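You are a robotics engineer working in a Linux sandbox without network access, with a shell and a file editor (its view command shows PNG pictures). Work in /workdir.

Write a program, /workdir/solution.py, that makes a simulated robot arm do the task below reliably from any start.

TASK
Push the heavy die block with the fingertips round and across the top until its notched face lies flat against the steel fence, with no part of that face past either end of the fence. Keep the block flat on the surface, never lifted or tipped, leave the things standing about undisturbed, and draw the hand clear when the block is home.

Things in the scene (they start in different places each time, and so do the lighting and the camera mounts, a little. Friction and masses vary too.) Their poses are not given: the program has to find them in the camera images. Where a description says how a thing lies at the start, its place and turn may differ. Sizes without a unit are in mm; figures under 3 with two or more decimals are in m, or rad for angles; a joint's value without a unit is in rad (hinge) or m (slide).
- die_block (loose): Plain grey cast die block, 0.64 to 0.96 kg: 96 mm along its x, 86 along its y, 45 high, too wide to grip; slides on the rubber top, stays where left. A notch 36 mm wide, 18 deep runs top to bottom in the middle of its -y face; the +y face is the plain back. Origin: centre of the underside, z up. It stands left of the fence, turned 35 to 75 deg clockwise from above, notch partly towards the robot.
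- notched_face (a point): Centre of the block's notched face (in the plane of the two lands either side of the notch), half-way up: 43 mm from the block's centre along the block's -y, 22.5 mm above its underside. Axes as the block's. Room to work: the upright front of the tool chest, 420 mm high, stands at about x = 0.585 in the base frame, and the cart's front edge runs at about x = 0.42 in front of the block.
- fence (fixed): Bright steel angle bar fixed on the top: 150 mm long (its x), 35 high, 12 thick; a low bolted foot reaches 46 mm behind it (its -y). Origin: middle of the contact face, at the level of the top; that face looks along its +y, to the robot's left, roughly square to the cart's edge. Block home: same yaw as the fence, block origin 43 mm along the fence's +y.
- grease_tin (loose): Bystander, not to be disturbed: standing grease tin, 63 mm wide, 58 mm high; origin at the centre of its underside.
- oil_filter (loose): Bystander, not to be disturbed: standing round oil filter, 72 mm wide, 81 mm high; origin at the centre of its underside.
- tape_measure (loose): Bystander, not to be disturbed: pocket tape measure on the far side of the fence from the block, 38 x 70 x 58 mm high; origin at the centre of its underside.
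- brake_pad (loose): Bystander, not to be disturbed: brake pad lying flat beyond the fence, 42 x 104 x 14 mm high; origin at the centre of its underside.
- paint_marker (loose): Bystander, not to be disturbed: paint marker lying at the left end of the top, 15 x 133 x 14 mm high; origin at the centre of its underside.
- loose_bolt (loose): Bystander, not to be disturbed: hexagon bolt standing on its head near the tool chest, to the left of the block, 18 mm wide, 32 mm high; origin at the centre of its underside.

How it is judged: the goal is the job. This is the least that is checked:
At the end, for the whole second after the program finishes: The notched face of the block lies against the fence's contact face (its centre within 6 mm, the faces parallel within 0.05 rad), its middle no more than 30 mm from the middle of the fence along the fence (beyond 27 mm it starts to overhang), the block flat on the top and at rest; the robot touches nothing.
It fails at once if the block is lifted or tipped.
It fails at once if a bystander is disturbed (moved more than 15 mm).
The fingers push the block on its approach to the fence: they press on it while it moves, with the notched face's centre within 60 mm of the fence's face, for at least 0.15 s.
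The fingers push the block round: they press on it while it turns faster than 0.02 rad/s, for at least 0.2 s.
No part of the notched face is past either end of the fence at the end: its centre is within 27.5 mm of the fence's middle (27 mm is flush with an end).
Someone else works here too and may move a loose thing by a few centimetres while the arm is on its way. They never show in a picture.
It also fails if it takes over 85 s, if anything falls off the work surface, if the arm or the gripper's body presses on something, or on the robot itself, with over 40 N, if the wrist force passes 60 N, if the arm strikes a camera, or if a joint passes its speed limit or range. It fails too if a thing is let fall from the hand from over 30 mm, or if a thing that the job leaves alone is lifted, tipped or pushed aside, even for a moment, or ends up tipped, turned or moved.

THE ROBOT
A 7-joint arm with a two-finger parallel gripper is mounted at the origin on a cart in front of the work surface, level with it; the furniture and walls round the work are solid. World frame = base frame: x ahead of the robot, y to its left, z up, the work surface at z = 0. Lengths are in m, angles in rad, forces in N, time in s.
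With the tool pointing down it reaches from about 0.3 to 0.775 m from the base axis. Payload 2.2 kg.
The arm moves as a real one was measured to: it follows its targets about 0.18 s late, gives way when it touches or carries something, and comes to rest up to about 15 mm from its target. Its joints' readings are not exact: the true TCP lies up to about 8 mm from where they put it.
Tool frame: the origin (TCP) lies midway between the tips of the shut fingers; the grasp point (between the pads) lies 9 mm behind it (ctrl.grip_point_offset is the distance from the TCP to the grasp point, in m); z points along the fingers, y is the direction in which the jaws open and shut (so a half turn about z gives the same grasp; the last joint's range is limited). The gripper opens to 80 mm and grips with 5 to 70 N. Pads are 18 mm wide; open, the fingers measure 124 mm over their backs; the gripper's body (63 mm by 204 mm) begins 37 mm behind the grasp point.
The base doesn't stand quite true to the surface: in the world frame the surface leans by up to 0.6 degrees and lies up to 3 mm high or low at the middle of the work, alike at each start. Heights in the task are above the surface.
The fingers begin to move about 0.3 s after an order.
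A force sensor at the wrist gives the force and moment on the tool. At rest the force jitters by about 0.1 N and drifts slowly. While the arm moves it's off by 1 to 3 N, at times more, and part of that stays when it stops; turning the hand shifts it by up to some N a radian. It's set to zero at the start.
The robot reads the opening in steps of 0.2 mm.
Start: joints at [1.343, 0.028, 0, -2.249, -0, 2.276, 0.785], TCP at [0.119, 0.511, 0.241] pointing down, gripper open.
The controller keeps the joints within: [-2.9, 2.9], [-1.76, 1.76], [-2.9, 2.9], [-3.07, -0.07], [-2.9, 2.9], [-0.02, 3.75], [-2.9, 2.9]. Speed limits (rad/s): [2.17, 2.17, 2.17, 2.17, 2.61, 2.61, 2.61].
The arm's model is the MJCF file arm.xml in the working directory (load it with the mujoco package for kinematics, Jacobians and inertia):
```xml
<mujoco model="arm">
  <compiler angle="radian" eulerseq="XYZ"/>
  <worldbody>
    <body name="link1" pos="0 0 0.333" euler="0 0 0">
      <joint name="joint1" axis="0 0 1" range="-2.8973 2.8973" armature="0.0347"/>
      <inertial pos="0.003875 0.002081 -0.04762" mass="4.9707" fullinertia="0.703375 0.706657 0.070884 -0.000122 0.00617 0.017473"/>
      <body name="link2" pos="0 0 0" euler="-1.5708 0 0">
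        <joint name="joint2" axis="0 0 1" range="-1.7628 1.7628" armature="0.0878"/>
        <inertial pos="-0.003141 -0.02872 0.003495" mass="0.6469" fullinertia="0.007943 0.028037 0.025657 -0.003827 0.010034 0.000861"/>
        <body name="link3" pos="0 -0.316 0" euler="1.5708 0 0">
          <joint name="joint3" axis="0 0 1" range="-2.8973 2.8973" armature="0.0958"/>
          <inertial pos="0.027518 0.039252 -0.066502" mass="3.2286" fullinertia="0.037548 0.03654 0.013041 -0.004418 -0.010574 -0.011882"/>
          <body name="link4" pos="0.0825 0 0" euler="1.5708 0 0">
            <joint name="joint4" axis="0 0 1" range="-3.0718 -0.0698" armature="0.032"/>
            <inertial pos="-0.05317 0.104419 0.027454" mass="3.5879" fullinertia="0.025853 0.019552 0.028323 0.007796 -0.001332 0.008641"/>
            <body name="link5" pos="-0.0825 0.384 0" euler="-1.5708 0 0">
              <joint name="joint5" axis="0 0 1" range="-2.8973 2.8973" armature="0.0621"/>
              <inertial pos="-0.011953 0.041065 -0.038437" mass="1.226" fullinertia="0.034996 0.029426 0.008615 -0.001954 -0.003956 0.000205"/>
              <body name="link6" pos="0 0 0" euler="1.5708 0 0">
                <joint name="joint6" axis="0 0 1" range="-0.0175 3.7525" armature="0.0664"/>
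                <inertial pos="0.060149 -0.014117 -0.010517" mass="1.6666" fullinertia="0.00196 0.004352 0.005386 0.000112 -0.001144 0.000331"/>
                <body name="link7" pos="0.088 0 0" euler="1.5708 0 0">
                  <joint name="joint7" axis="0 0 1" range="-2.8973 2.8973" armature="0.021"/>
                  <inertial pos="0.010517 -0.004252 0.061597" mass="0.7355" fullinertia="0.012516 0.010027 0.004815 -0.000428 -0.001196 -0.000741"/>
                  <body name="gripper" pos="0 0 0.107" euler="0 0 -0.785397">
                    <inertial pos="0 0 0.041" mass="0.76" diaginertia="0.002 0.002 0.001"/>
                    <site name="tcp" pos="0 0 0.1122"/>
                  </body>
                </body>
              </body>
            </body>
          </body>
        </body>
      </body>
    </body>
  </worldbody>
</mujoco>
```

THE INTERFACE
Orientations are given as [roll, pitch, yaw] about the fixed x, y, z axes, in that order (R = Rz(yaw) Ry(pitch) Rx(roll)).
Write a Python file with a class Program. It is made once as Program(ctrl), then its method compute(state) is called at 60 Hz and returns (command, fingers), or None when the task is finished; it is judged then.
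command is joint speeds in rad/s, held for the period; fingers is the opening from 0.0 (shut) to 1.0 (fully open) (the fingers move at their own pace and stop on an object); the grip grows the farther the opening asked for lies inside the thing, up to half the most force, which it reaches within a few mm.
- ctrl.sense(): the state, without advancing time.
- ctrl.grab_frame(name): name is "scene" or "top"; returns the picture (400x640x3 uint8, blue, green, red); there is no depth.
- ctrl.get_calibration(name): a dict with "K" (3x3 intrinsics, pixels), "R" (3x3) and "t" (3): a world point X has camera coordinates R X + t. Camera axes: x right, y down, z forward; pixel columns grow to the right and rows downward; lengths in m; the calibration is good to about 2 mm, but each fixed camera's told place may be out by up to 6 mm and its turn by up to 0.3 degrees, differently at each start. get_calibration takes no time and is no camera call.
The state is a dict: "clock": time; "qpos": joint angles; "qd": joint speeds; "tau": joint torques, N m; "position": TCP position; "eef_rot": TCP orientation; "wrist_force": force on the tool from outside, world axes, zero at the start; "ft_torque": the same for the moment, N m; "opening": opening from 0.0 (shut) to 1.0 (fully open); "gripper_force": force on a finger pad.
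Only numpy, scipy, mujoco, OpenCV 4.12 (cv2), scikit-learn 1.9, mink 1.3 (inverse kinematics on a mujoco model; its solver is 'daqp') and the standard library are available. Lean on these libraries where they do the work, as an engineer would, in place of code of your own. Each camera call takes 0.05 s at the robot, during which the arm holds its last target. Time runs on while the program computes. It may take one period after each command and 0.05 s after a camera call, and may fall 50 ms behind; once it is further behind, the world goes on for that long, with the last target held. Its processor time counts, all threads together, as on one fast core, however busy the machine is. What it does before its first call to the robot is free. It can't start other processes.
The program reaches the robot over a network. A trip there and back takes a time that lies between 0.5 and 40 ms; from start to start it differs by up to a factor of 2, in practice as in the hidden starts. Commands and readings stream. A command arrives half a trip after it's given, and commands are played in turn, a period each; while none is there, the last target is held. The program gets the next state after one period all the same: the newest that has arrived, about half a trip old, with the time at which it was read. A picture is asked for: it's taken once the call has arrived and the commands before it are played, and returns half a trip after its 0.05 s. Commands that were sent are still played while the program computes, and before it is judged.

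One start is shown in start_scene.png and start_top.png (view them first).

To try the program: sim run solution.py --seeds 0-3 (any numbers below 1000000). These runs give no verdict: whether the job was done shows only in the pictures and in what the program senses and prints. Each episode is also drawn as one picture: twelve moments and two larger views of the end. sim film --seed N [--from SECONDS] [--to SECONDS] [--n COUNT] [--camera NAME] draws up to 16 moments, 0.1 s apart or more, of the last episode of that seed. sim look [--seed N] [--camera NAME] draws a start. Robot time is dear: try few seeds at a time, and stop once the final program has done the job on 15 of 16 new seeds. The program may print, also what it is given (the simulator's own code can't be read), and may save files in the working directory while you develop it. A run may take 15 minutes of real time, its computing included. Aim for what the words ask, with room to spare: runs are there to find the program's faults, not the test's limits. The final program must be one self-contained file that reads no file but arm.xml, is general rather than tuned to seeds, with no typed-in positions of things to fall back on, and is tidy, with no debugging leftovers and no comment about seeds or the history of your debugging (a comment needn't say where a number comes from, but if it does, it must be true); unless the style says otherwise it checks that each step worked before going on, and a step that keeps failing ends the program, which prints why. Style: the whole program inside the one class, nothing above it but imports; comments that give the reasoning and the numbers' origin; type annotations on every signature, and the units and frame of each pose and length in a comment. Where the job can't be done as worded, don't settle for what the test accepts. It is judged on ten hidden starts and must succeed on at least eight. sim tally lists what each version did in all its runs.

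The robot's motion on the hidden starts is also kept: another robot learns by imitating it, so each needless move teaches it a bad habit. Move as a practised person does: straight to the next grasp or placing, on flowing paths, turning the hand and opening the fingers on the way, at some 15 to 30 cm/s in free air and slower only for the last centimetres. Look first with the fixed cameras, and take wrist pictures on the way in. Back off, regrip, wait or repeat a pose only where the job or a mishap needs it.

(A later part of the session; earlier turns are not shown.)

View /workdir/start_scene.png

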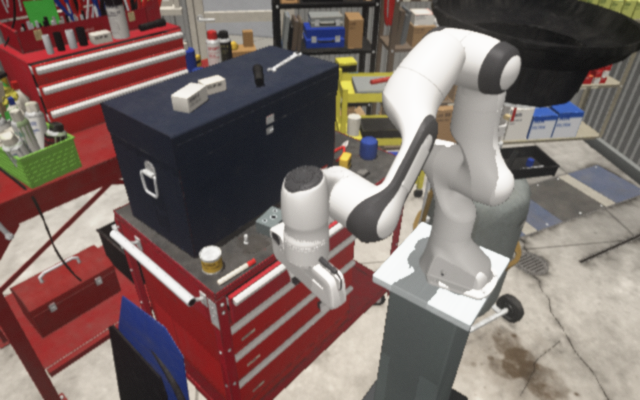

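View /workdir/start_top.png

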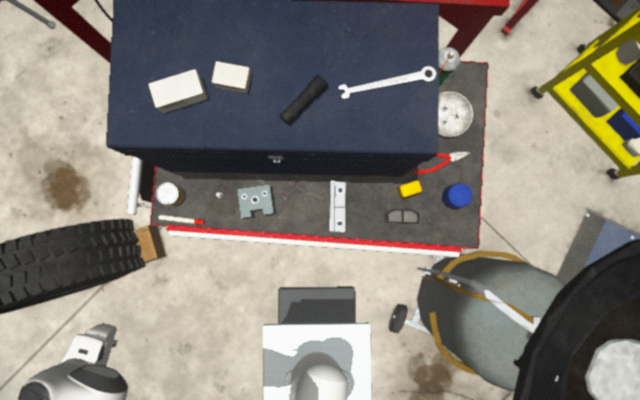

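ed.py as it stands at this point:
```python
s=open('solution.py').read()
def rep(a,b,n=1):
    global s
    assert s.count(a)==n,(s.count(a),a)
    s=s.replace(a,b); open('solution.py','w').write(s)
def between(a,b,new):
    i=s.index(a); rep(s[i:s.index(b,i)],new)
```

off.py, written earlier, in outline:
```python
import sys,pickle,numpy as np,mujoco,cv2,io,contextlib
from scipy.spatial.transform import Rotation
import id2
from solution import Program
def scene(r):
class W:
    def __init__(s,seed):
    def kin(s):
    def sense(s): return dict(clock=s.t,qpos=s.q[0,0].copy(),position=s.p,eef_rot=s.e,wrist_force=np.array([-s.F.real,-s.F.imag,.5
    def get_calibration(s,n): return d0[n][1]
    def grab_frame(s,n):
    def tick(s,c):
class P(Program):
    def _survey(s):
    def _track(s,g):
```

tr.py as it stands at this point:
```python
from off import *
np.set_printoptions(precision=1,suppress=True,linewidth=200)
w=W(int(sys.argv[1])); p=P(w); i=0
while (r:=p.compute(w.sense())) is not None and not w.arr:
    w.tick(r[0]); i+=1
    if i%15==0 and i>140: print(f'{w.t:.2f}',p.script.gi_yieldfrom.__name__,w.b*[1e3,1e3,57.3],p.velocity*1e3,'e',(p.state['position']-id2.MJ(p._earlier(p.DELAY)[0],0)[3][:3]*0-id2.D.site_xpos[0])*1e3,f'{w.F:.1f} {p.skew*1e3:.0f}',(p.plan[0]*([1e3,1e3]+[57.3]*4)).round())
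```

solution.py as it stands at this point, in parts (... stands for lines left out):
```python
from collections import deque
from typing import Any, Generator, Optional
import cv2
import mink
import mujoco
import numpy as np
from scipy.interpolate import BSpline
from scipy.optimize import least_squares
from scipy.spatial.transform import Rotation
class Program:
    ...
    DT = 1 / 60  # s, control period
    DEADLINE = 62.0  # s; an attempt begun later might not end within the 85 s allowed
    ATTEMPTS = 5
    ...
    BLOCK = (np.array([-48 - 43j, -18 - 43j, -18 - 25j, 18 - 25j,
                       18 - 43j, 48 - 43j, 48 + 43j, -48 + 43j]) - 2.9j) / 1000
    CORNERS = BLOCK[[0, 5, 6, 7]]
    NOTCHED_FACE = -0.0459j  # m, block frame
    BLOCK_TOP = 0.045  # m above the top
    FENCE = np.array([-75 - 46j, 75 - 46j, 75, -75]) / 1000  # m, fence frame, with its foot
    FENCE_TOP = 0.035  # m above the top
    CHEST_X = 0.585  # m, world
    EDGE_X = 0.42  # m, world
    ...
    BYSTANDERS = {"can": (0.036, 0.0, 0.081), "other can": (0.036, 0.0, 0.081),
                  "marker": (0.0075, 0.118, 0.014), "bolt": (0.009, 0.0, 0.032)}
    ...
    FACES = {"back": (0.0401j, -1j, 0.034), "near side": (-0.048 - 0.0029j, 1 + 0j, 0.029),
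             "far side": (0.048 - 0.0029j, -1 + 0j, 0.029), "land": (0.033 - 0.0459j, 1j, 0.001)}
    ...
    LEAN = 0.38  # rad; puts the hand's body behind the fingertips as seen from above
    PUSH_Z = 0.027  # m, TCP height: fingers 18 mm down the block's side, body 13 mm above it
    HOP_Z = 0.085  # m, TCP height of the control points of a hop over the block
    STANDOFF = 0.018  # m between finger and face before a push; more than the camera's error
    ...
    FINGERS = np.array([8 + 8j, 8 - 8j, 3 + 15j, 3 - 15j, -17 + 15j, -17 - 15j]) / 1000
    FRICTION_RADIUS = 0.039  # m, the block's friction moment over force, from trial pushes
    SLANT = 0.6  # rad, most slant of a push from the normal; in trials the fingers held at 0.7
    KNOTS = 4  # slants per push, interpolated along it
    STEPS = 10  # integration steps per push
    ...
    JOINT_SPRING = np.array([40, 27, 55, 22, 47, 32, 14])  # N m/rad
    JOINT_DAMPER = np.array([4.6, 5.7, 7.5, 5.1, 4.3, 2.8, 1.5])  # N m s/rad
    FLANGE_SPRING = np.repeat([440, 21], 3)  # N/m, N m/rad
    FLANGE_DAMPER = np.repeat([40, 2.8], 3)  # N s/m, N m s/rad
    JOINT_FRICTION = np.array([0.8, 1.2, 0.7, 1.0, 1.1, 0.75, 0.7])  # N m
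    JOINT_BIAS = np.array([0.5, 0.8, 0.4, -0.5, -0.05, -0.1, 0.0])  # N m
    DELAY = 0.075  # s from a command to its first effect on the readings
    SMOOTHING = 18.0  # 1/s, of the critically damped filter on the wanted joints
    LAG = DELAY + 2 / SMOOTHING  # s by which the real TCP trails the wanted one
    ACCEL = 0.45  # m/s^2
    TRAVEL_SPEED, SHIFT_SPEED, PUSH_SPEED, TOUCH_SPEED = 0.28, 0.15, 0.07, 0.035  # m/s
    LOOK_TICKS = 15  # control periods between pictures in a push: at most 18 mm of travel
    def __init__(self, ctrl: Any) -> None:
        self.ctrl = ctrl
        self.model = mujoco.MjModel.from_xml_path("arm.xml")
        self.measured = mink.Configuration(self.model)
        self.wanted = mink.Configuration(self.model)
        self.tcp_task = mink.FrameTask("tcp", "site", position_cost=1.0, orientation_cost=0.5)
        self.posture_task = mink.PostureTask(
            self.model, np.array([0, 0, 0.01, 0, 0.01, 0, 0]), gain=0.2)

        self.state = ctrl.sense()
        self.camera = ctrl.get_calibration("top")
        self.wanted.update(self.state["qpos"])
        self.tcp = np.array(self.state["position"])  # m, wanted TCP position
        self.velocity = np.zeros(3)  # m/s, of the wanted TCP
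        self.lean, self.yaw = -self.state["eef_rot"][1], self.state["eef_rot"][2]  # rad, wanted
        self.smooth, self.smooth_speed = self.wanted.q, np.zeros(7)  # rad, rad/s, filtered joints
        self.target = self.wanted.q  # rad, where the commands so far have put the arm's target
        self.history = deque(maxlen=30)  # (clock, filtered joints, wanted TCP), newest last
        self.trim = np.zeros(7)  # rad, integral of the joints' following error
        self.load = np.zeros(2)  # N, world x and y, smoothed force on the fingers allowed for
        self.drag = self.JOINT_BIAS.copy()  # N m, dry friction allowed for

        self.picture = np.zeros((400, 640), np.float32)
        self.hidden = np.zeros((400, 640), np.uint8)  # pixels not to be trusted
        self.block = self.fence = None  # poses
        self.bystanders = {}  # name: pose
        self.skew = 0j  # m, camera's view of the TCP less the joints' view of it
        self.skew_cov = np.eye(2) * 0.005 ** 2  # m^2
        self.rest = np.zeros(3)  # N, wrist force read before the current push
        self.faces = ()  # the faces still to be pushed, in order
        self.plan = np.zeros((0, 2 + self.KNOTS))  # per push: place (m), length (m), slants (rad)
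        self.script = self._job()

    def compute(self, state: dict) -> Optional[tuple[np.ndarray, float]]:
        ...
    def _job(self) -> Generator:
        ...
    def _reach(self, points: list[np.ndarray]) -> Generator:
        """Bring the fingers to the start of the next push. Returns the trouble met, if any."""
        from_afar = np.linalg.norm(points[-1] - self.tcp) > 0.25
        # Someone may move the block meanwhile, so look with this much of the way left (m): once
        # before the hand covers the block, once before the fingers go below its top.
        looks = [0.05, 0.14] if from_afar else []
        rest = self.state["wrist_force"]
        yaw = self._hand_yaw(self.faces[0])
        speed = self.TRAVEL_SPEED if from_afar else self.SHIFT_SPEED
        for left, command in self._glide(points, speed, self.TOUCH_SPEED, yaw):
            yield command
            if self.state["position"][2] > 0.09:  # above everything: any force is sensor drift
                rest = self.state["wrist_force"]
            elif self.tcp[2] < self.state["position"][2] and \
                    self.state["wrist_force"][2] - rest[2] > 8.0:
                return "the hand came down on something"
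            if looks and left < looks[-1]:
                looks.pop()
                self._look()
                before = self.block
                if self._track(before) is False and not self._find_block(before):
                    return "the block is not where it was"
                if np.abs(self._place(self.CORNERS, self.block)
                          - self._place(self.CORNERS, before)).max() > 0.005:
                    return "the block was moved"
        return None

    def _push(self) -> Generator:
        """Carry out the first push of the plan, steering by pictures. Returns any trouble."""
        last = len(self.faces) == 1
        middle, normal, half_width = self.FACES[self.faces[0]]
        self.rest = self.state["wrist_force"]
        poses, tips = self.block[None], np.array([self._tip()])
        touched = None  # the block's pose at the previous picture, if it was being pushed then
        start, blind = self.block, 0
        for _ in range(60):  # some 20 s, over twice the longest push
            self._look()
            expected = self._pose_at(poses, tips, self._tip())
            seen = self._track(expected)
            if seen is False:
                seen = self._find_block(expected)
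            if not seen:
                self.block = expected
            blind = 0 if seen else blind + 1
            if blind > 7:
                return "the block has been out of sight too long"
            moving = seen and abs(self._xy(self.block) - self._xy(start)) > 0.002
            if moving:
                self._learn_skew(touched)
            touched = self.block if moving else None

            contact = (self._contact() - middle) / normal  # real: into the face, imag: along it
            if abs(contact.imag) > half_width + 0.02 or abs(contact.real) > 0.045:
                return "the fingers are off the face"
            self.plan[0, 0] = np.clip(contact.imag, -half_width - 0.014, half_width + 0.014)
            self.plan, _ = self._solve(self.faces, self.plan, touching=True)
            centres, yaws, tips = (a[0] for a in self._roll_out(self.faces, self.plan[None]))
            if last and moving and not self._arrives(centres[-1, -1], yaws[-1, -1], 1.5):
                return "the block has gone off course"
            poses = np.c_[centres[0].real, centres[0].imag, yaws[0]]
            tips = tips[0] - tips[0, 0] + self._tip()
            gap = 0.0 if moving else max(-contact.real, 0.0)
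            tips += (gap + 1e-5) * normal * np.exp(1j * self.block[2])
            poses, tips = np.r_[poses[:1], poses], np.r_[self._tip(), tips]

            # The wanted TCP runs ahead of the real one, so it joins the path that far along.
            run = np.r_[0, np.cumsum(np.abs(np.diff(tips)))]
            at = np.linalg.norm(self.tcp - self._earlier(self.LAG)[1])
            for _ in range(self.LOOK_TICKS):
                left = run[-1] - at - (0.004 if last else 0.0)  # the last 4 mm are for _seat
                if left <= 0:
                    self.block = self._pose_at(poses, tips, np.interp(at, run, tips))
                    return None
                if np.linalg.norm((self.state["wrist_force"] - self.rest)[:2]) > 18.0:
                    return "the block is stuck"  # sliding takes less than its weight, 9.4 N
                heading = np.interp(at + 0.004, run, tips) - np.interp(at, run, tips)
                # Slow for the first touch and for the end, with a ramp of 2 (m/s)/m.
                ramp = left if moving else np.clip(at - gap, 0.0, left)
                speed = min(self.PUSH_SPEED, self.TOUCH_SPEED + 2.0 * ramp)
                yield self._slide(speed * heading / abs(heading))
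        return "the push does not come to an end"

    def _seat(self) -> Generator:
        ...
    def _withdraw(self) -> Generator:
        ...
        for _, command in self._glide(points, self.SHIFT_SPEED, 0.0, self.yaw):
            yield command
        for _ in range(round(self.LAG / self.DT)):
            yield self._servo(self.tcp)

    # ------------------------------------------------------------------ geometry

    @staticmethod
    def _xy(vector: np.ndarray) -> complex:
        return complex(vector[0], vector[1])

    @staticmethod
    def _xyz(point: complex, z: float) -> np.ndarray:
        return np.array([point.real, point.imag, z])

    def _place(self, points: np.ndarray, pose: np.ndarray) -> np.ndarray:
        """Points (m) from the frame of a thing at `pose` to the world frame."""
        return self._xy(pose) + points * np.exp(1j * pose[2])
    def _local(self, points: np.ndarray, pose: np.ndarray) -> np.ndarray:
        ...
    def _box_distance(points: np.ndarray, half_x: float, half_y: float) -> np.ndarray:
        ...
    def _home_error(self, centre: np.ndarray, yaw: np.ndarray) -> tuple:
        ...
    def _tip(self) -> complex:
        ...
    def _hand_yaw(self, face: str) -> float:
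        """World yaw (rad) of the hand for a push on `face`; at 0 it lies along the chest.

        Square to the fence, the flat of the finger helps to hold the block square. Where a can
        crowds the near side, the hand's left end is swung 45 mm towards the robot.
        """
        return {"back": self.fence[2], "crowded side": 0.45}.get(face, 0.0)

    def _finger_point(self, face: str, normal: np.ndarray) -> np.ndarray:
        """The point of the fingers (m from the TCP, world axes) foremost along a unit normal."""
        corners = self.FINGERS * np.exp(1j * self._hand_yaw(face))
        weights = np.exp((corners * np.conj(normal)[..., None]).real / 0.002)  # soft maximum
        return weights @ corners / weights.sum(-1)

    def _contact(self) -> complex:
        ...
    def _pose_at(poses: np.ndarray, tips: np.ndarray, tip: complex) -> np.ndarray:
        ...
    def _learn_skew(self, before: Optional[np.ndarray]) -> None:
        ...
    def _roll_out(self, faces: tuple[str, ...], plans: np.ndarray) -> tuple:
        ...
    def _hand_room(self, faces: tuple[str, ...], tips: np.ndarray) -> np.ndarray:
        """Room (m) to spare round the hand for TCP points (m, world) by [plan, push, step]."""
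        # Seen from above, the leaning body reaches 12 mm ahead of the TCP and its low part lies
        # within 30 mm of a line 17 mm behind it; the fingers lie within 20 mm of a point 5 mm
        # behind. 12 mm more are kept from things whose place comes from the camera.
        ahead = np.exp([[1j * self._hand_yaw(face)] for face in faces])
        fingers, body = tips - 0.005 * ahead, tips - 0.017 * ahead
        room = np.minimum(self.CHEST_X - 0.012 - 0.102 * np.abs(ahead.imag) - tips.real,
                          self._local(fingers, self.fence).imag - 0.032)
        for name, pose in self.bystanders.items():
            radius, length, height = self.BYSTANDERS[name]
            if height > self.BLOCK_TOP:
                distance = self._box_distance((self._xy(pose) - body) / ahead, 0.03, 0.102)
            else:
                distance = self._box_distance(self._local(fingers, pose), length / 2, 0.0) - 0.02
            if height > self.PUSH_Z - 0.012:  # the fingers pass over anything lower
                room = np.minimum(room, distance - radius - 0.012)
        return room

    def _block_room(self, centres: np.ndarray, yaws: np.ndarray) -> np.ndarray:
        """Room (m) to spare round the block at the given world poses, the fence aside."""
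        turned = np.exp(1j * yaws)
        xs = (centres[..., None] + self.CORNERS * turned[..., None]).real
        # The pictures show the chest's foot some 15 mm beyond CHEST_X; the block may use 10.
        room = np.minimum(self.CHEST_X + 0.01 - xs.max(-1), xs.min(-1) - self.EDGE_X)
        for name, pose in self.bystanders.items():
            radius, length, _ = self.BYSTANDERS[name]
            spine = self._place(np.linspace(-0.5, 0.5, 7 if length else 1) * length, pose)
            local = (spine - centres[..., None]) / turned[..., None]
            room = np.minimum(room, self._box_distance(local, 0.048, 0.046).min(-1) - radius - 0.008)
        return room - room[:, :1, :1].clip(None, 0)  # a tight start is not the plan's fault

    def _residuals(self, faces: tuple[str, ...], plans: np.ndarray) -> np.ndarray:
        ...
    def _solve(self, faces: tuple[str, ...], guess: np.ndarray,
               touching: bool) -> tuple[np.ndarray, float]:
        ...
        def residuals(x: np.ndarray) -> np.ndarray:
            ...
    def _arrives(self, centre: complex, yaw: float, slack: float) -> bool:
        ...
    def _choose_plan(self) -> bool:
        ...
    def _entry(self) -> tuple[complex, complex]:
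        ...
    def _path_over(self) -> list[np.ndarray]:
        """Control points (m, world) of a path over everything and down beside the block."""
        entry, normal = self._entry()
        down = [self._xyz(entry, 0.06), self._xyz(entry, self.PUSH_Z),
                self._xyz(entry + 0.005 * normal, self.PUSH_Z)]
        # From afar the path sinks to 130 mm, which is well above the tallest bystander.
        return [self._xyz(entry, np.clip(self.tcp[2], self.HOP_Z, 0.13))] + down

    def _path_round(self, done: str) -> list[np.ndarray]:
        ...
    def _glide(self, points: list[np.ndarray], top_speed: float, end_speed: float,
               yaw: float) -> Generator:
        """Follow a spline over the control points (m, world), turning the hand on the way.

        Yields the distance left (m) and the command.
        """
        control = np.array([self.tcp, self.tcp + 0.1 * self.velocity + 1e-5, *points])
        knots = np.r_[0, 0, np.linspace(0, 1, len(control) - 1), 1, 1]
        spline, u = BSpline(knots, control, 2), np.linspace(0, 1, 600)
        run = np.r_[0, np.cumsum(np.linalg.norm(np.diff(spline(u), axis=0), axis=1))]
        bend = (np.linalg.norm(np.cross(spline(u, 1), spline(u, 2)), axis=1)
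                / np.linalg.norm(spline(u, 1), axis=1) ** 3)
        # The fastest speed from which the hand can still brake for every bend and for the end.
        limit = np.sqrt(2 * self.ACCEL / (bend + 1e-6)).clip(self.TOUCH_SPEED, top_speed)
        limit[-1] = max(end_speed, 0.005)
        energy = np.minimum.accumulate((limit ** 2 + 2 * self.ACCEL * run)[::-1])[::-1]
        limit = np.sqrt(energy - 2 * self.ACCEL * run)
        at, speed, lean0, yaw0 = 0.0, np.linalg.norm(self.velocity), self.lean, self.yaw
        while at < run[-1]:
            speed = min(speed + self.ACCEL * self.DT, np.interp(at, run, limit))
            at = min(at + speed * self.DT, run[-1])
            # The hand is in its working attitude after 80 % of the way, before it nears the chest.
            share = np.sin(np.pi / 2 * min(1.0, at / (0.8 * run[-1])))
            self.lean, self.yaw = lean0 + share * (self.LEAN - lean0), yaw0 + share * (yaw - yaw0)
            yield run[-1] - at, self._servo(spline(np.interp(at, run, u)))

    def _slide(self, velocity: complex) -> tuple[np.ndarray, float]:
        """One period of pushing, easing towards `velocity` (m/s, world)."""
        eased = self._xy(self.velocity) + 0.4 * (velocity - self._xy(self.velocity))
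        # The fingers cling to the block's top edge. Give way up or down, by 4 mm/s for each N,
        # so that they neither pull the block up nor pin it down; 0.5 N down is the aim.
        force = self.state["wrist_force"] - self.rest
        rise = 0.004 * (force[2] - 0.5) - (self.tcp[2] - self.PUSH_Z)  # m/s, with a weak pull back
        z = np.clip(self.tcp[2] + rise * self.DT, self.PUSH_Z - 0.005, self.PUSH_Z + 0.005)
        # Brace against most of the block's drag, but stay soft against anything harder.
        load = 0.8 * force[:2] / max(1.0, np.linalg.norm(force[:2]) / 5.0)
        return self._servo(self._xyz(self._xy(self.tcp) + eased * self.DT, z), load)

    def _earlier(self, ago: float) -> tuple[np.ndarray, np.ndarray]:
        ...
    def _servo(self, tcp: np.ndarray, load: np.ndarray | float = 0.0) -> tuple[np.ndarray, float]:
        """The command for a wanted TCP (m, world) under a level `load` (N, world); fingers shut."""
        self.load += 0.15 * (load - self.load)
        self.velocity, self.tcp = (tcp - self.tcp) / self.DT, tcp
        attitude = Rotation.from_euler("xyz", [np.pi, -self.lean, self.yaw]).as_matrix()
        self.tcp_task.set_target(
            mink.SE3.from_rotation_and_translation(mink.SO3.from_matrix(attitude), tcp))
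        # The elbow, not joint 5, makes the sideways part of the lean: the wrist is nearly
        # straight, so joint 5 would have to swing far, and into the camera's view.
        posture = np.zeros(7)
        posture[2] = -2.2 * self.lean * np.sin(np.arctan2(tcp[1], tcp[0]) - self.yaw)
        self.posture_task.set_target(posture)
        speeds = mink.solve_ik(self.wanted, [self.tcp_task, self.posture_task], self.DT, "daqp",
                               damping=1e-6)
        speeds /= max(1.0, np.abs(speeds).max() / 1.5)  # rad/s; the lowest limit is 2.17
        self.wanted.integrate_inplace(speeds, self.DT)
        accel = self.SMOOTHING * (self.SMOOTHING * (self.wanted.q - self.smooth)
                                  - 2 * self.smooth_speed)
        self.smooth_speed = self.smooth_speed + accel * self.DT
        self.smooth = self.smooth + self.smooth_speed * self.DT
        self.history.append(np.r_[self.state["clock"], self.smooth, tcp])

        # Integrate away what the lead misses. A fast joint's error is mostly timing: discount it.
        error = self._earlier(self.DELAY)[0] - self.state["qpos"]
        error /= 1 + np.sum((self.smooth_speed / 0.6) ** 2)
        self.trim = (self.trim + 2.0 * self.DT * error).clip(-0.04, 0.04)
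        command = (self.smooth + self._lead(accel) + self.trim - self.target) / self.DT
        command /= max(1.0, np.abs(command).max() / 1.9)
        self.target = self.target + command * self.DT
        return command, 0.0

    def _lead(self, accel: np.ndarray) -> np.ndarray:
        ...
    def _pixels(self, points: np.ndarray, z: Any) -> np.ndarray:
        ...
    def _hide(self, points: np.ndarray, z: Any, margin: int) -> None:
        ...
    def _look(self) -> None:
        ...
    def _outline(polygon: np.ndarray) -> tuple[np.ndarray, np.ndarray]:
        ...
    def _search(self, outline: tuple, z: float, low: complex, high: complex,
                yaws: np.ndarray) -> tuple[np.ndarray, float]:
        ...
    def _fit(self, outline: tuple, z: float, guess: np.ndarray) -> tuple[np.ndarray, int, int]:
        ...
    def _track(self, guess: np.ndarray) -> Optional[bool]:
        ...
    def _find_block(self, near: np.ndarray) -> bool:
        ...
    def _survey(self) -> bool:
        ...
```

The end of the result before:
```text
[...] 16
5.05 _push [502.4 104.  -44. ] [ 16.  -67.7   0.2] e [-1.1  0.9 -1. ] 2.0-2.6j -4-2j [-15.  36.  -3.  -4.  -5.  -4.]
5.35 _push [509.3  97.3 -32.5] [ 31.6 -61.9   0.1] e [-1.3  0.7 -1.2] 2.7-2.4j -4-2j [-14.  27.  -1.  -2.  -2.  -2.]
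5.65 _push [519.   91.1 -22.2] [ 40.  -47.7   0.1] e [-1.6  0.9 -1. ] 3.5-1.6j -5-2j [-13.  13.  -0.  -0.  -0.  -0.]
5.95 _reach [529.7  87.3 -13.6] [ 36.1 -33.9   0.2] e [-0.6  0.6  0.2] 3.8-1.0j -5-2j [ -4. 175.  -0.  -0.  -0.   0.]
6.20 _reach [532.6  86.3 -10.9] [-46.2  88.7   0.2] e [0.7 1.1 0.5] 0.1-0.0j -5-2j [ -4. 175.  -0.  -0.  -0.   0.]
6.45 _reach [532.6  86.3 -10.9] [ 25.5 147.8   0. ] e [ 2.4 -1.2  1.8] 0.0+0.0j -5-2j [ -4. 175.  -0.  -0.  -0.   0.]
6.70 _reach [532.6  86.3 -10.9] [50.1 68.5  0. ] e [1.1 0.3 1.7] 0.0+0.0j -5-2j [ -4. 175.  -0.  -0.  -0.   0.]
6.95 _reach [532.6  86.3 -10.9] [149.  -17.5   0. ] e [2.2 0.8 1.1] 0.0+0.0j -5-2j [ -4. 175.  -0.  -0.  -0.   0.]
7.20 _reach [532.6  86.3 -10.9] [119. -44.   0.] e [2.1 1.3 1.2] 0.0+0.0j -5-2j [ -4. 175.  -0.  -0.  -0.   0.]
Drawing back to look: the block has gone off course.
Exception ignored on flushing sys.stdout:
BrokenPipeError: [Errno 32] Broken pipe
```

```bash
cd /workdir; python - <<'E'
from ed import *
rep("    def _finger_point(",'''    def _yaw_that_fits(self, yaw: np.ndarray, x: np.ndarray) -> np.ndarray:
        """`yaw` (rad), cut back so that the hand's ends clear the chest at world TCP `x` (m)."""
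        # The leaning body reaches 12 mm ahead of the TCP and 102 mm to either side.
        most = np.maximum(self.CHEST_X - 0.012 - x, 0.0) / 0.102
        return np.clip(yaw, -most, most)

    def _finger_point(''')
rep('''        attitude = Rotation.from_euler("xyz", [np.pi, -self.lean, self.yaw]).as_matrix()''','''        yaw = self._yaw_that_fits(self.yaw, tcp[0])
        attitude = Rotation.from_euler("xyz", [np.pi, -self.lean, yaw]).as_matrix()''')
rep("tcp[0]) - self.yaw)","tcp[0]) - yaw)")
between("        # Seen from above, the leaning body","        for name, pose in self.bystanders",'''        # Seen from above, the low part of the leaning body lies within 28 mm of a line 17 mm
        # behind the TCP, and the fingers within 20 mm of a point 5 mm behind it. 12 mm more are
        # kept from things whose place comes from the camera.
        ahead = np.exp(1j * self._yaw_that_fits([[self._hand_yaw(f)] for f in faces], tips.real))
        fingers, body = tips - 0.005 * ahead, tips - 0.017 * ahead
        room = np.minimum(self.CHEST_X - 0.012 - (tips - self.skew / 2).real,
                          self._local(fingers, self.fence).imag - 0.032)
''')
rep("/ ahead, 0.03,","/ ahead, 0.028,")
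rep("        start, blind = self.block, 0\n","        blind = astray = 0  # pictures in a row\n")
between("            moving = seen and abs(","            contact = (self._contact() - middle)",'''            # Sliding takes over 2 N. The sensor alone could be drift, so the picture must agree.
            felt = -(self._xy(self.state["wrist_force"] - self.rest)
                     / (normal * np.exp(1j * self.block[2]))).real > 0.7
            moving = felt and self._shift(self.block, poses[0]) > 0.002
            if moving and seen:
                self._learn_skew(touched)
            touched = self.block if moving and seen else None

''')
rep('''                if np.abs(self._place(self.CORNERS, self.block)
                          - self._place(self.CORNERS, before)).max() > 0.005:''','''                if self._shift(self.block, before) > 0.005:''')
rep("    @staticmethod\n    def _box_distance",'''    def _shift(self, pose: np.ndarray, other: np.ndarray) -> float:
        """The most (m) that a corner of the block moves between two poses."""
        return np.abs(self._place(self.CORNERS, pose) - self._place(self.CORNERS, other)).max()

    @staticmethod
    def _box_distance''')
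rep('''            if last and moving and not self._arrives(centres[-1, -1], yaws[-1, -1], 1.5):
''','''            astray = 0 if self._arrives(centres[-1, -1], yaws[-1, -1], 1.5) else astray + moving
            if last and astray > 3:
''')
rep('''np.interp(at, run, tips))
                    return None''','''np.interp(at, run, tips))
                    return None''')
rep('''left = run[-1] - at - (0.004 if last else 0.0)  # the last 4 mm are for _seat''','''left = run[-1] - at - 0.004  # m; the hand carries on by about 4 mm as it turns back''')
E
export OMP_NUM_THREADS=1 OPENBLAS_NUM_THREADS=1; python off.py 0 48 | tee o.txt | cut -c1-190; cat > tq.py <<'E'
from off import *
np.set_printoptions(precision=2,suppress=True,linewidth=200)
w=W(int(sys.argv[1])); p=P(w); i=0
while (r:=p.compute(w.sense())) is not None and w.t<4.5:
    w.tick(r[0]); i+=1
    if i%10==0: print(f'{w.t:.2f}',p.wanted.q,p.smooth_speed,(p.wanted.data.site_xpos[0]-p.tcp)*1e3,p.tcp)
E
python tq.py 11
```

```text
0 b[476. 191. -45.] f[ 499. -157.   -9.] sk-3+0j nb arr(0, 0) t11.9 x0.410-0.595 z0.025 emax[2.1 3.1 3.1] 
1 b[522.  61. -72.] f[495. -48.  -7.] sk0+2j nb arr(4, 1) t8.2 x0.451-0.589 z0.025 emax[2.2 4.3 3.5] 
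2 b[480. 136. -55.] f[ 489. -152.    6.] sk4-1j nb arr(0, 0) t10.5 x0.415-0.568 z0.025 emax[4.1 4.7 3.9] 
3 b[504.   4. -72.] f[ 484. -162.    6.] sk1-2j lb arr(-3, 0) t11.1 x0.424-0.585 z0.024 emax[4.3 4.3 3.2] 
4 b[479. 138. -75.] f[ 507. -118.   10.] sk1+7j nb arr(0, 0) t10.6 x0.418-0.568 z0.025 emax[3.4 4.9 3.7] 
5 b[478. 157. -47.] f[ 496. -157.    8.] sk-6+0j nb arr(1, 0) t11.0 x0.412-0.562 z0.025 emax[3.2 4.  3.9] 
6 b[524. 195. -52.] f[483. -64. -10.] sk-0+6j cb arr(1, 0) t10.7 x0.437-0.597 z0.025 emax[2.1 5.  3.8] 
7 b[486.  58. -47.] f[498. -56.   6.] sk2+2j nb arr(1, 0) t8.3 x0.420-0.564 z0.021 emax[4.7 7.8 5.5] 
8 b[514. 206. -74.] f[491. -42.  -4.] sk3-0j nb arr(4, 0) t10.7 x0.447-0.594 z0.025 emax[2.7 3.2 3.4] 
9 b[514. 166. -45.] f[ 505. -154.    2.] sk-9+6j b arr(20, 1) t9.3 x0.441-0.589 z0.025 emax[3.4 3.9 2.8] 
10 b[482. 113. -89.] f[ 507. -167.    7.] sk-3-4j nb arr(3, 0) t10.9 x0.425-0.572 z0.025 emax[3.6 5.5 3.8] 
11 b[476.  18. -44.] f[ 485. -120.    2.] sk7-0j nb arr(-4, 0) t10.8 x0.410-0.560 z0.025 emax[2.9 2.3 1.5] Drawing back to look: the fingers are off the face. 
12 b[484.  71. -83.] f[489. -49.  -6.] sk-0+2j lb arr(-2, 2) t11.8 x0.421-0.562 z0.025 emax[4.1 4.7 2. ] Drawing back to look: the fingers are off the face. 
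13 b[497. 193. -73.] f[489. -70.  -9.] sk8-1j nb arr(-2, 0) t10.3 x0.439-0.594 z0.025 emax[2.9 5.3 3.6] 
14 b[518. 147. -65.] f[ 504. -142.    4.] sk12-4j nb arr(-6, 0) t10.7 x0.432-0.596 z0.025 emax[3.3 5.6 3.1] 
15 b[477. 129. -88.] f[500. -69.  -3.] sk-3+9j nb arr(0, 0) t9.9 x0.417-0.569 z0.025 emax[2.7 5.3 3.9] 
16 b[492. 142. -95.] f[ 497. -131.   -8.] sk-6-3j nb arr(2, 0) t10.8 x0.434-0.590 z0.025 emax[3.1 4.  3.5] 
17 b[493.  36. -75.] f[ 504. -174.    1.] sk-0-10j nb arr(5, 0) t9.6 x0.435-0.581 z0.025 emax[3.8 5.3 3.1] 
18 b[519. 227. -95.] f[490. -82.   8.] sk0+0j cb arr(0, 0) t12.3 x0.409-0.582 z0.025 emax[2.9 2.7 3. ] 
19 b[478.  61. -56.] f[493. -52.  -5.] sk-3+2j nb arr(5, 0) t8.3 x0.413-0.561 z0.020 emax[5.5 9.5 6.7] 
20 b[501.  86. -92.] f[ 489. -126.   -8.] sk-0+1j nb arr(-1, 0) t9.9 x0.440-0.585 z0.025 emax[2.5 2.3 3. ] 
21 b[479. 144. -41.] f[ 502. -103.    4.] sk3+3j nb arr(-1, 0) t9.8 x0.413-0.572 z0.025 emax[2.8 3.3 7. ] 
22 b[508.  99. -41.] f[ 492. -168.   -8.] sk2+5j b arr(0, 0) t8.7 x0.423-0.570 z0.025 emax[2.4 4.3 4. ] 
23 b[481. 150. -48.] f[500. -97.  -8.] sk1-2j nb arr(2, 0) t9.9 x0.415-0.584 z0.025 emax[4.2 4.5 4.2] 
24 b[500. 127. -64.] f[ 491. -135.    2.] sk-5-1j nb arr(-2, 0) t10.3 x0.432-0.583 z0.025 emax[2.  3.2 3. ] 
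25 b[493. -19. -85.] f[ 486. -200.   -6.] sk-1-1j nb arr(-2, 0) t9.6 x0.434-0.573 z0.025 emax[2.2 3.9 2.4] 
26 b[511. 191. -65.] f[ 495. -162.   -9.] sk0+3j nb arr(-4, 0) t12.3 x0.443-0.592 z0.025 emax[2.7 4.3 3. ] 
27 b[491. 222. -52.] f[ 500. -150.   -8.] sk-2-5j cb arr(-6, 0) t12.5 x0.426-0.600 z0.024 emax[3.9 5.6 2.7] 
28 b[505.   2. -55.] f[ 486. -145.   -6.] sk2-4j b arr(-12, 0) t6.7 x0.421-0.565 z0.024 emax[2.6 3.2 2.4] 
29 b[488.  14. -95.] f[ 483. -119.    0.] sk-2-4j lb arr(-17, 0) t10.7 x0.413-0.574 z0.025 emax[3.5 2.  4.5] 
30 b[505. 184. -48.] f[ 488. -131.   -8.] sk-0+2j nb arr(-4, 0) t11.3 x0.436-0.592 z0.025 emax[3.3 3.4 3.7] 
31 b[499. 156. -94.] f[ 505. -189.    4.] sk8+5j cb arr(-1, 0) t12.2 x0.437-0.591 z0.024 emax[2.2 3.4 3.7] 
32 b[491. 159. -42.] f[ 486. -108.   -3.] sk-3+2j nb arr(-3, 0) t10.4 x0.425-0.579 z0.024 emax[4.3 5.6 4. ] 
33 b[488. 133. -76.] f[ 494. -109.    8.] sk-5-3j nb arr(8, 0) t10.0 x0.429-0.569 z0.025 emax[3.  3.1 3.5] 
34 b[508. 106. -52.] f[482. -60.  -5.] sk3+2j b arr(-10, 0) t6.9 x0.417-0.569 z0.025 emax[2.2 1.9 4.1] 
35 b[522.   5. -96.] f[ 491. -127.    9.] sk2-3j fb arr(1, 0) t16.1 x0.405-0.584 z0.025 emax[2.3 3.6 4.3] 
36 b[495. 158. -68.] f[ 487. -136.    8.] sk3+1j nb arr(4, 0) t10.9 x0.416-0.574 z0.025 emax[3.  5.1 3.8] 
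37 b[510.  63. -71.] f[500. -94.  -9.] sk-7+4j nb arr(-2, 0) t9.1 x0.450-0.587 z0.025 emax[2.6 3.8 2.5] 
38 b[507. 222. -94.] f[ 495. -160.    5.] sk0+6j cb arr(0, 0) t13.5 x0.425-0.588 z0.024 emax[2.1 3.6 3.4] 
39 b[490. 131. -52.] f[ 495. -114.   -8.] sk1-1j nb arr(0, 0) t10.0 x0.425-0.588 z0.025 emax[3.  3.1 3.1] 
40 b[478. 160. -44.] f[501. -89.   9.] sk1+1j nb arr(2, 0) t9.8 x0.412-0.562 z0.026 emax[2.8 2.2 3.3] 
41 b[516. 201. -77.] f[507. -77.  -8.] sk-3+5j nb arr(-2, 0) t11.6 x0.455-0.595 z0.024 emax[2.  4.2 3.5] 
42 b[510.   4. -41.] f[ 502. -130.    7.] sk4+4j b arr(-5, 0) t6.5 x0.431-0.572 z0.026 emax[2.6 3.4 3.8] 
43 b[517. 133. -84.] f[ 499. -193.  -10.] sk4-1j nb arr(-7, 0) t11.4 x0.445-0.591 z0.025 emax[3.5 4.8 3.4] 
44 b[523.  22. -48.] f[ 485. -159.   -2.] sk4+1j b arr(-16, 0) t7.4 x0.417-0.585 z0.025 emax[3.5 4.2 4.3] 
45 b[516. 113. -53.] f[ 497. -115.    5.] sk-0-3j b arr(-5, 0) t8.1 x0.416-0.577 z0.026 emax[2.9 2.8 4.2] 
46 b[506. 223. -91.] f[ 506. -188.   -5.] sk1+2j cb arr(-4, 0) t13.1 x0.445-0.593 z0.024 emax[2.5 3.5 4.7] 
47 b[516. 139. -72.] f[502. -73.   1.] sk6+3j nb arr(-4, 0) t9.9 x0.446-0.592 z0.025 emax[2.2 3.2 3.7] 
0.22 [ 1.33  0.02 -0.   -2.27 -0.    2.29  0.8 ] [-0.05 -0.08 -0.   -0.14 -0.    0.1   0.11] [0. 0. 0.] [0.12 0.51 0.24]
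0.38 [ 1.31 -0.02 -0.   -2.34 -0.    2.34  0.86] [-0.14 -0.22 -0.01 -0.37 -0.02  0.28  0.31] [0. 0. 0.] [0.13 0.49 0.23]
0.55 [ 1.27 -0.09 -0.01 -2.44 -0.02  2.42  0.96] [-0.2  -0.35 -0.06 -0.59 -0.08  0.45  0.56] [0.   0.01 0.  ] [0.15 0.46 0.23]
0.72 [ 1.23 -0.16 -0.03 -2.57 -0.06  2.52  1.1 ] [-0.28 -0.43 -0.12 -0.74 -0.25  0.58  0.83] [-0.01  0.02  0.  ] [0.17 0.43 0.22]
0.88 [ 1.16 -0.23 -0.05 -2.69 -0.14  2.61  1.27] [-0.4  -0.4  -0.1  -0.7  -0.45  0.55  0.96] [-0.01  0.02  0.  ] [0.2  0.39 0.21]
1.05 [ 1.06 -0.28 -0.05 -2.78 -0.24  2.69  1.42] [-0.59 -0.31  0.01 -0.58 -0.56  0.47  0.94] [-0.01  0.01  0.01] [0.22 0.35 0.2 ]
1.22 [ 0.92 -0.31 -0.02 -2.86 -0.34  2.76  1.56] [-0.81 -0.21  0.15 -0.46 -0.58  0.42  0.82] [-0.01  0.01  0.01] [0.25 0.31 0.19]
1.38 [ 0.75 -0.32  0.03 -2.91 -0.42  2.83  1.66] [-1.   -0.09  0.28 -0.35 -0.54  0.41  0.62] [-0.01 -0.01  0.03] [0.27 0.27 0.18]
1.55 [ 0.55 -0.31  0.1  -2.95 -0.5   2.9   1.72] [-1.19  0.04  0.41 -0.23 -0.47  0.45  0.4 ] [-0.02 -0.02  0.07] [0.3  0.24 0.17]
1.72 [ 0.3  -0.28  0.21 -2.97 -0.57  2.99  1.75] [-1.42  0.17  0.61 -0.12 -0.4   0.5   0.18] [-0.53  0.72  0.34] [0.32 0.2  0.16]
1.88 [ 0.05 -0.24  0.33 -2.96 -0.63  3.07  1.75] [-1.49  0.24  0.75  0.   -0.38  0.47  0.05] [-4.73  7.2   2.52] [0.35 0.16 0.15]
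2.05 [-0.2  -0.2   0.48 -2.95 -0.7   3.13  1.76] [-1.5   0.25  0.87  0.08 -0.41  0.38  0.03] [-13.01  20.03   7.63] [0.37 0.12 0.14]
2.27 [-0.45 -0.16  0.65 -2.93 -0.77  3.18  1.77] [-1.5   0.21  1.01  0.12 -0.42  0.28  0.06] [-22.94  35.34  15.95] [0.39 0.09 0.12]
2.43 [-0.7  -0.14  0.85 -2.91 -0.82  3.21  1.78] [-1.5   0.14  1.16  0.12 -0.33  0.2   0.06] [-29.06  44.6   26.09] [0.41 0.07 0.11]
2.60 [-0.95 -0.13  1.07 -2.9  -0.83  3.24  1.77] [-1.5   0.05  1.31  0.07 -0.09  0.18 -0.06] [-27.43  41.71  38.28] [0.41 0.06 0.09]
2.82 [-1.19 -0.14  1.31 -2.9  -0.77  3.27  1.7 ] [-1.49 -0.04  1.44 -0.    0.37  0.21 -0.37] [-24.1   35.63  58.61] [0.41 0.06 0.06]
2.98 [-1.42 -0.15  1.56 -2.91 -0.59  3.31  1.55] [-1.39 -0.06  1.49 -0.08  0.95  0.25 -0.82] [-22.08  29.42  76.17] [0.41 0.06 0.04]
3.15 [-1.67 -0.18  1.79 -2.91 -0.61  3.36  1.56] [-1.48 -0.18  1.4   0.04  0.01  0.27 -0.03] [-24.4   27.13  77.21] [0.41 0.06 0.03]
Drawing back to look: the fingers are off the face.
3.37 [-1.92 -0.27  2.02 -2.88 -0.68  3.44  1.64] [-1.5  -0.47  1.36  0.16 -0.38  0.45  0.38] [-14.18  15.01  61.28] [0.41 0.06 0.03]
3.53 [-2.05 -0.5   2.15 -2.81 -0.78  3.62  1.8 ] [-0.75 -1.26  0.72  0.35 -0.57  1.    0.96] [ 0.2  -0.53 19.32] [0.39 0.08 0.03]
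3.70 [-1.9  -0.64  2.   -2.78 -0.96  3.72  2.05] [ 0.68 -0.88 -0.67  0.2  -1.01  0.64  1.41] [ 0.98 -1.17 -4.32] [0.39 0.08 0.06]
3.87 [-1.77 -0.61  1.82 -2.75 -1.2   3.69  2.26] [ 0.72  0.07 -0.96  0.21 -1.38 -0.12  1.25] [-0.18 -0.08  0.02] [0.39 0.09 0.08]
4.03 [-1.7  -0.69  1.71 -2.67 -1.42  3.75  2.51] [ 0.48 -0.33 -0.72  0.47 -1.34  0.28  1.44] [-0.58 -0.23 -0.75] [0.4  0.09 0.11]
4.20 [-1.68 -0.68  1.67 -2.59 -1.57  3.75  2.66] [ 0.15  0.   -0.32  0.44 -0.96  0.05  0.96] [-0.18 -0.06 -0.07] [0.41 0.09 0.12]
4.37 [-1.68 -0.67  1.66 -2.56 -1.63  3.75  2.71] [ 0.03  0.03 -0.09  0.2  -0.4   0.01  0.4 ] [-0.18 -0.05 -0.09] [0.42 0.09 0.13]
```

```bash
cd /workdir; python - <<'E'
from ed import *
between("        at, speed, lean0, yaw0 =","    def _slide(",'''        at, speed = 0.0, np.linalg.norm(self.velocity)
        # The yaw is blended as a twist from the arm's bearing, which keeps the wrist quiet.
        first = np.array([self.lean, self.yaw - np.angle(self._xy(self.tcp))])
        final = np.array([self.LEAN, yaw - np.angle(self._xy(points[-1]))])
        while at < run[-1]:
            speed = min(speed + self.ACCEL * self.DT, np.interp(at, run, limit))
            at = min(at + speed * self.DT, run[-1])
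            tcp = spline(np.interp(at, run, u))
            share = np.sin(np.pi / 2 * min(1.0, at / (0.9 * run[-1]))) ** 2  # done at 90 %
            self.lean, twist = first + share * (final - first)
            self.yaw = twist + np.angle(self._xy(tcp))
            yield run[-1] - at, self._servo(tcp)

''')
rep("orientation_cost=0.5","orientation_cost=0.1")
rep("np.array([0, 0, 0.01, 0, 0.01, 0, 0]), gain=0.2","np.array([0, 0, 0.025, 0, 0.02, 0, 0]), gain=0.1")
rep('''        # From afar the path sinks to 130 mm, which is well above the tallest bystander.
        return [self._xyz(entry, np.clip(self.tcp[2], self.HOP_Z, 0.13))] + down''','''        # From afar the path sinks to 130 mm, well above the tallest bystander, and bows out
        # round the base where a straight line would fold the elbow nearly to its limit.
        above = self._xyz(entry, np.clip(self.tcp[2], self.HOP_Z, 0.13))
        middle = (self.tcp + above) / 2
        if np.linalg.norm(above - self.tcp) > 0.25:
            middle[:2] *= max(1.0, 0.44 / abs(self._xy(middle)))
            return [middle, above] + down
        return [above] + down''')
E
cat > tk.py <<'E'
from off import *
np.set_printoptions(precision=2,suppress=True,linewidth=200)
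for x in (.40,.45,.55):
  for y in (-.08,.05,.15,.3):
    w=W(0); p=P(w); p._entry=lambda:(complex(x,y),-1j); Q=[];V=[];E=[]
    def rec(c):
        w.tick(c[0]); p.state=w.sense(); Q.append(w.q[0,0]);V.append(w.v[0,0]); E.append(np.degrees(np.arcsin(p.wanted.data.site_xmat[0][7])))
    for _,c in p._glide(p._path_over(),.28,.035,0.): rec(c)
    e=E[-1];t=w.t;q=Q[-1];pe=np.linalg.norm(p.wanted.data.site_xpos[0]-p.tcp)*1e3
    print(x,y,f't{t:.1f} roll end{e:.1f} max{np.abs(E).max():.1f} pe{pe:.2f}',q,'q4min',np.min(Q,0)[3].round(2),'v',np.abs(V).max(0))
E
export OMP_NUM_THREADS=1 OPENBLAS_NUM_THREADS=1; python tk.py; python tr.py 9; python tr.py 44
```

```text
0.4 -0.08 t3.5 roll end0.0 max4.2 pe0.01 [-0.44  0.39  0.16 -2.83 -0.14  3.58  0.6 ] q4min -2.98 v [1.51 1.02 1.02 0.47 1.53 0.71 1.29]
0.4 0.05 t3.0 roll end-0.0 max2.0 pe0.00 [ 0.28  0.38 -0.1  -2.85  0.06  3.6   0.9 ] q4min -2.95 v [1.22 0.82 1.   0.51 1.51 0.63 1.15]
0.4 0.15 t2.7 roll end2.3 max2.3 pe1.85 [ 0.57  0.36 -0.35 -2.5  -1.73  3.16  2.77] q4min -2.84 v [1.02 0.72 0.88 0.56 1.5  0.68 1.5 ]
0.4 0.3 t2.3 roll end-0.0 max0.3 pe0.01 [ 1.33  0.53 -0.6  -2.53 -0.12  3.25  1.73] q4min -2.6 v [1.33 0.88 1.41 0.47 1.57 0.75 1.51]
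0.45 -0.08 t3.5 roll end0.0 max1.4 pe0.01 [-0.49  0.44  0.28 -2.69  0.04  3.48  0.48] q4min -2.88 v [1.5  0.79 1.16 0.47 1.54 0.72 1.06]
0.45 0.05 t3.1 roll end-0.0 max1.7 pe0.00 [ 0.26  0.41 -0.12 -2.71  0.03  3.5   0.9 ] q4min -2.85 v [1.   0.67 1.06 0.49 1.35 0.6  0.95]
0.45 0.15 t2.8 roll end-0.1 max0.6 pe0.01 [ 0.79  0.47 -0.41 -2.64 -0.08  3.42  1.3 ] q4min -2.77 v [1.29 0.75 1.39 0.53 1.57 0.67 1.21]
0.45 0.3 t2.4 roll end-0.0 max0.2 pe0.00 [ 1.17  0.56 -0.5  -2.41 -0.03  3.2   1.56] q4min -2.54 v [0.58 0.7  0.95 0.38 1.1  0.67 1.32]
0.55 -0.08 t3.7 roll end0.0 max0.4 pe0.00 [-0.32  0.53  0.15 -2.4   0.    3.3   0.58] q4min -2.76 v [0.97 0.53 0.46 0.47 0.65 0.47 0.48]
0.55 0.05 t3.3 roll end-0.0 max0.3 pe0.00 [ 0.19  0.52 -0.08 -2.41  0.    3.31  0.89] q4min -2.73 v [0.61 0.53 0.26 0.48 0.36 0.53 0.28]
0.55 0.15 t3.0 roll end-0.0 max0.3 pe0.00 [ 0.54  0.56 -0.24 -2.35 -0.01  3.25  1.13] q4min -2.62 v [0.55 0.55 0.49 0.41 0.64 0.55 0.56]
0.55 0.3 t2.7 roll end0.0 max0.1 pe0.00 [ 0.9   0.67 -0.36 -2.13  0.01  3.08  1.4 ] q4min -2.42 v [0.5  0.58 0.6  0.41 0.46 0.55 0.77]
2.60 _reach [513.9 166.2 -44.9] [   0.    0. -182.] e [ 0.3 -0.1  3.1] 0.0+0.0j 0+0j [-14. 284.  -2.   0.   2.   5.]
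2.90 _reach [513.9 166.2 -44.9] [  -8.    -8.  -109.3] e [ 0.6 -2.  -1. ] 0.0+0.0j 0+0j [-14. 284.  -2.   0.   2.   5.]
3.20 _push [513.9 166.2 -44.9] [-24.4 -23.9  -1.8] e [ 0.3 -1.4 -0.7] 0.0+0.0j 0+0j [-14. 284.  -2.  -0.   2.   5.]
3.50 _push [513.9 166.2 -44.9] [-24.6 -24.9  -1.4] e [ 0.2 -0.9 -0.5] 0.0+0.0j 0+0j [-12. 285. -12.   1.   5.   3.]
3.80 _push [512.5 164.3 -42.7] [-29.  -21.3   0.6] e [2.  2.8 0.3] -2.4-3.2j 0+0j [-14. 283.   1.   1.   2.   6.]
4.10 _push [508.2 156.4 -35.7] [-55.2 -40.4   0.4] e [-0.7  1.6  0.8] -1.9-3.6j -2-2j [-12. 275.  -6.   1.   3.   3.]
4.40 _push [503.4 144.8 -24.5] [-24.2 -65.1   0.3] e [-2.6 -1.3  0.3] -1.4-3.7j -3-1j [-13. 259.  14.   9.   3.   5.]
4.70 _push [502.  131.5 -15.9] [ 12.1 -68.5   0.3] e [-2.7 -1.4 -0. ] -0.0-4.4j -4+0j [-15. 246.  27.  21.   7.   8.]
5.00 _push [505.5 115.4 -13.2] [ 31.7 -62.2   0.2] e [-1.9 -1.2 -0.9] 1.2-4.4j -5+1j [-15. 232.  32.  25.   8.   8.]
5.30 _push [511.   98.5 -14.3] [ 34.1 -61.1   0.2] e [-1.8 -1.8 -0.9] 1.4-4.4j -6+1j [-16. 215.  34.  28.   9.   8.]
5.60 _push [517.   82.8 -19.3] [ 30.2 -63.1   0.1] e [-0.5 -1.3  0.4] 1.6-4.2j -6+2j [-18. 199.  34.  32.  10.   7.]
5.90 _push [521.7  66.9 -24.9] [ 23.3 -66.    0.1] e [ 0.8 -0.9  1.9] 1.1-4.4j -6+2j [-18. 183.  34.  26.   8.   6.]
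6.20 _push [524.5  50.3 -29.3] [ 11.3 -69.    0.1] e [ 0.9 -1.   1.2] 0.6-4.5j -7+2j [-18. 166.  32.  25.   8.   6.]
6.50 _push [525.5  33.  -32.1] [  3.5 -69.9   0.1] e [ 0.7 -1.2  0.3] 0.2-4.6j -7+2j [-19. 149.  31.  24.   8.   5.]
6.80 _push [525.5  15.5 -34.1] [  2.2 -70.    0. ] e [ 0.7 -1.4 -0.7] -0.0-4.6j -7+2j [-20. 132.  32.  25.   8.   3.]
7.10 _push [525.   -1.8 -36.2] [-18.1 -67.5   0. ] e [ 1.3 -1.3 -1.4] -0.2-4.6j -7+2j [-19. 114.  24.  19.   7.   3.]
7.40 _push [522.6 -19.1 -34.4] [-23.4 -66.    0. ] e [ 0.6 -1.4 -1.5] -0.7-4.5j -8+2j [-20.  96.  23.  18.   6.   2.]
7.70 _push [520.  -35.7 -29.5] [-28.6 -63.9   0. ] e [-0.4 -1.3 -0.7] -0.6-4.5j -8+2j [-20.  79.  18.  15.   5.   2.]
8.00 _push [518.1 -51.2 -22.5] [-21.2 -66.7   0. ] e [-1.2 -1.2 -0.5] -0.4-4.4j -8+3j [-21.  62.  20.  16.   5.   0.]
8.30 _push [517.8 -66.3 -15. ] [-20.2 -67.    0. ] e [-1.5 -1.1 -0.8] 0.1-4.4j -9+3j [-20.  47.  14.  12.   6.   3.]
8.60 _push [519.  -80.9  -6.6] [-17.9 -67.7   0. ] e [-1.4 -1.1 -0.8] 0.5-4.3j -9+3j [-18.  32.   6.   7.   8.   7.]
8.90 _push [521.1 -94.6   2.8] [  4.9 -48.8   0. ] e [-1.3 -1.4 -0.8] 0.4-4.3j -10+4j [-15.  18.   8.  11.  13.  11.]
9.20 _seat [ 521.6 -106.2    3.8] [  6.7 -35.4   0. ] e [-1.1  0.4 -0.2] 0.1-4.6j -10+4j [-11.   5.  11.  14.  15.  12.]
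2.60 _reach [523.5  22.2 -48.1] [ 143.3 -133.4  -98.7] e [ 6.9 -7.5 -3.3] 0.0+0.0j 0+0j [-15. 144.   7.   5.   4.   8.]
2.85 _reach [523.5  22.2 -48.1] [   0.     0.  -126.6] e [ 0.5 -0.7  0.5] 0.0+0.0j 0+0j [-15. 144.   7.   5.   4.   8.]
3.15 _reach [523.5  22.2 -48.1] [   0.    -0.  -161.1] e [ 0.3 -3.3 -4.1] 0.0+0.0j 0+0j [-15. 144.   7.   5.   4.   8.]
3.40 _reach [523.5  22.2 -48.1] [-32.1 -28.8  -6. ] e [ 0.6 -2.   0.9] 0.0+0.0j 0+0j [-15. 144.   7.   5.   4.   8.]
3.70 _push [523.5  22.2 -48.1] [-26.1 -23.3  -1.6] e [ 1.7 -1.6  0.8] 0.0+0.0j 0+0j [-13. 146.  -2.  -2.   2.   6.]
4.00 _push [523.5  22.2 -48.1] [-26.1 -23.3  -1.2] e [ 0.5 -0.2 -0.9] 0.0+0.0j 0+0j [-13. 147.  -5.  -4.   2.   5.]
4.30 _push [522.5  21.1 -47.9] [-33.2 -25.8   1. ] e [-0.5  0.9  1. ] -2.7-3.2j 0+0j [-16. 144.   8.   7.   5.   8.]
4.60 _push [517.7  15.6 -46. ] [-53.2 -45.4   0.7] e [3.5 4.3 3.8] -3.0-3.6j 0+0j [-16. 138.   9.   7.   5.   8.]
4.90 _push [504.9  -0.8 -40.5] [-54.9 -43.5   0.6] e [-0.   0.3  1.1] -2.9-3.7j 2+2j [-16. 131.   6.   5.   5.   9.]
5.20 _push [495.  -12.9 -34.2] [-61.6 -33.2   0.5] e [-0.  -0.2  0.7] -3.0-3.3j 3+2j [-16. 115.  -6.  -2.   6.   9.]
5.50 _push [485.8 -22.6 -26.1] [-60.5 -35.1   0.4] e [ 0.2 -0.1  0.5] -2.9-3.1j 4+2j [-15. 102. -11.  -1.   7.   7.]
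5.80 _push [477.6 -32.2 -17.2] [-47.6 -51.3   0.3] e [-0.2  0.6  0.1] -2.4-3.5j 5+1j [-13.  89.  -6.   1.   5.   4.]
6.10 _push [471.8 -44.2  -9.1] [-28.  -64.1   0.2] e [-1.   1.6 -0.5] -1.4-4.3j 5+1j [-12.  78.  -0.   4.   5.   2.]
6.40 _push [469.5 -59.2  -2.9] [ -8.5 -69.5   0.2] e [-1.7  1.8 -1.1] -0.1-4.7j 5+1j [-8. 65.  5.  6.  4.  2.]
6.70 _push [469.1 -76.7  -1.8] [  6.8 -69.7   0.1] e [-1.4  1.4 -1.1] -0.0-4.8j 5+1j [-4. 49.  6.  7.  5.  3.]
7.00 _push [469.2 -94.1  -1.8] [  3.9 -69.9   0.1] e [-2.6  1.4 -1.1] 0.4-4.8j 5+1j [-2. 32.  4.  4.  3.  2.]
7.30 _push [ 470.9 -110.2   -1.9] [ -1.  -38.9   0.1] e [-1.6  0.5 -0.6] 0.7-4.7j 6+1j [-2. 14.  1.  2.  2.  1.]
```

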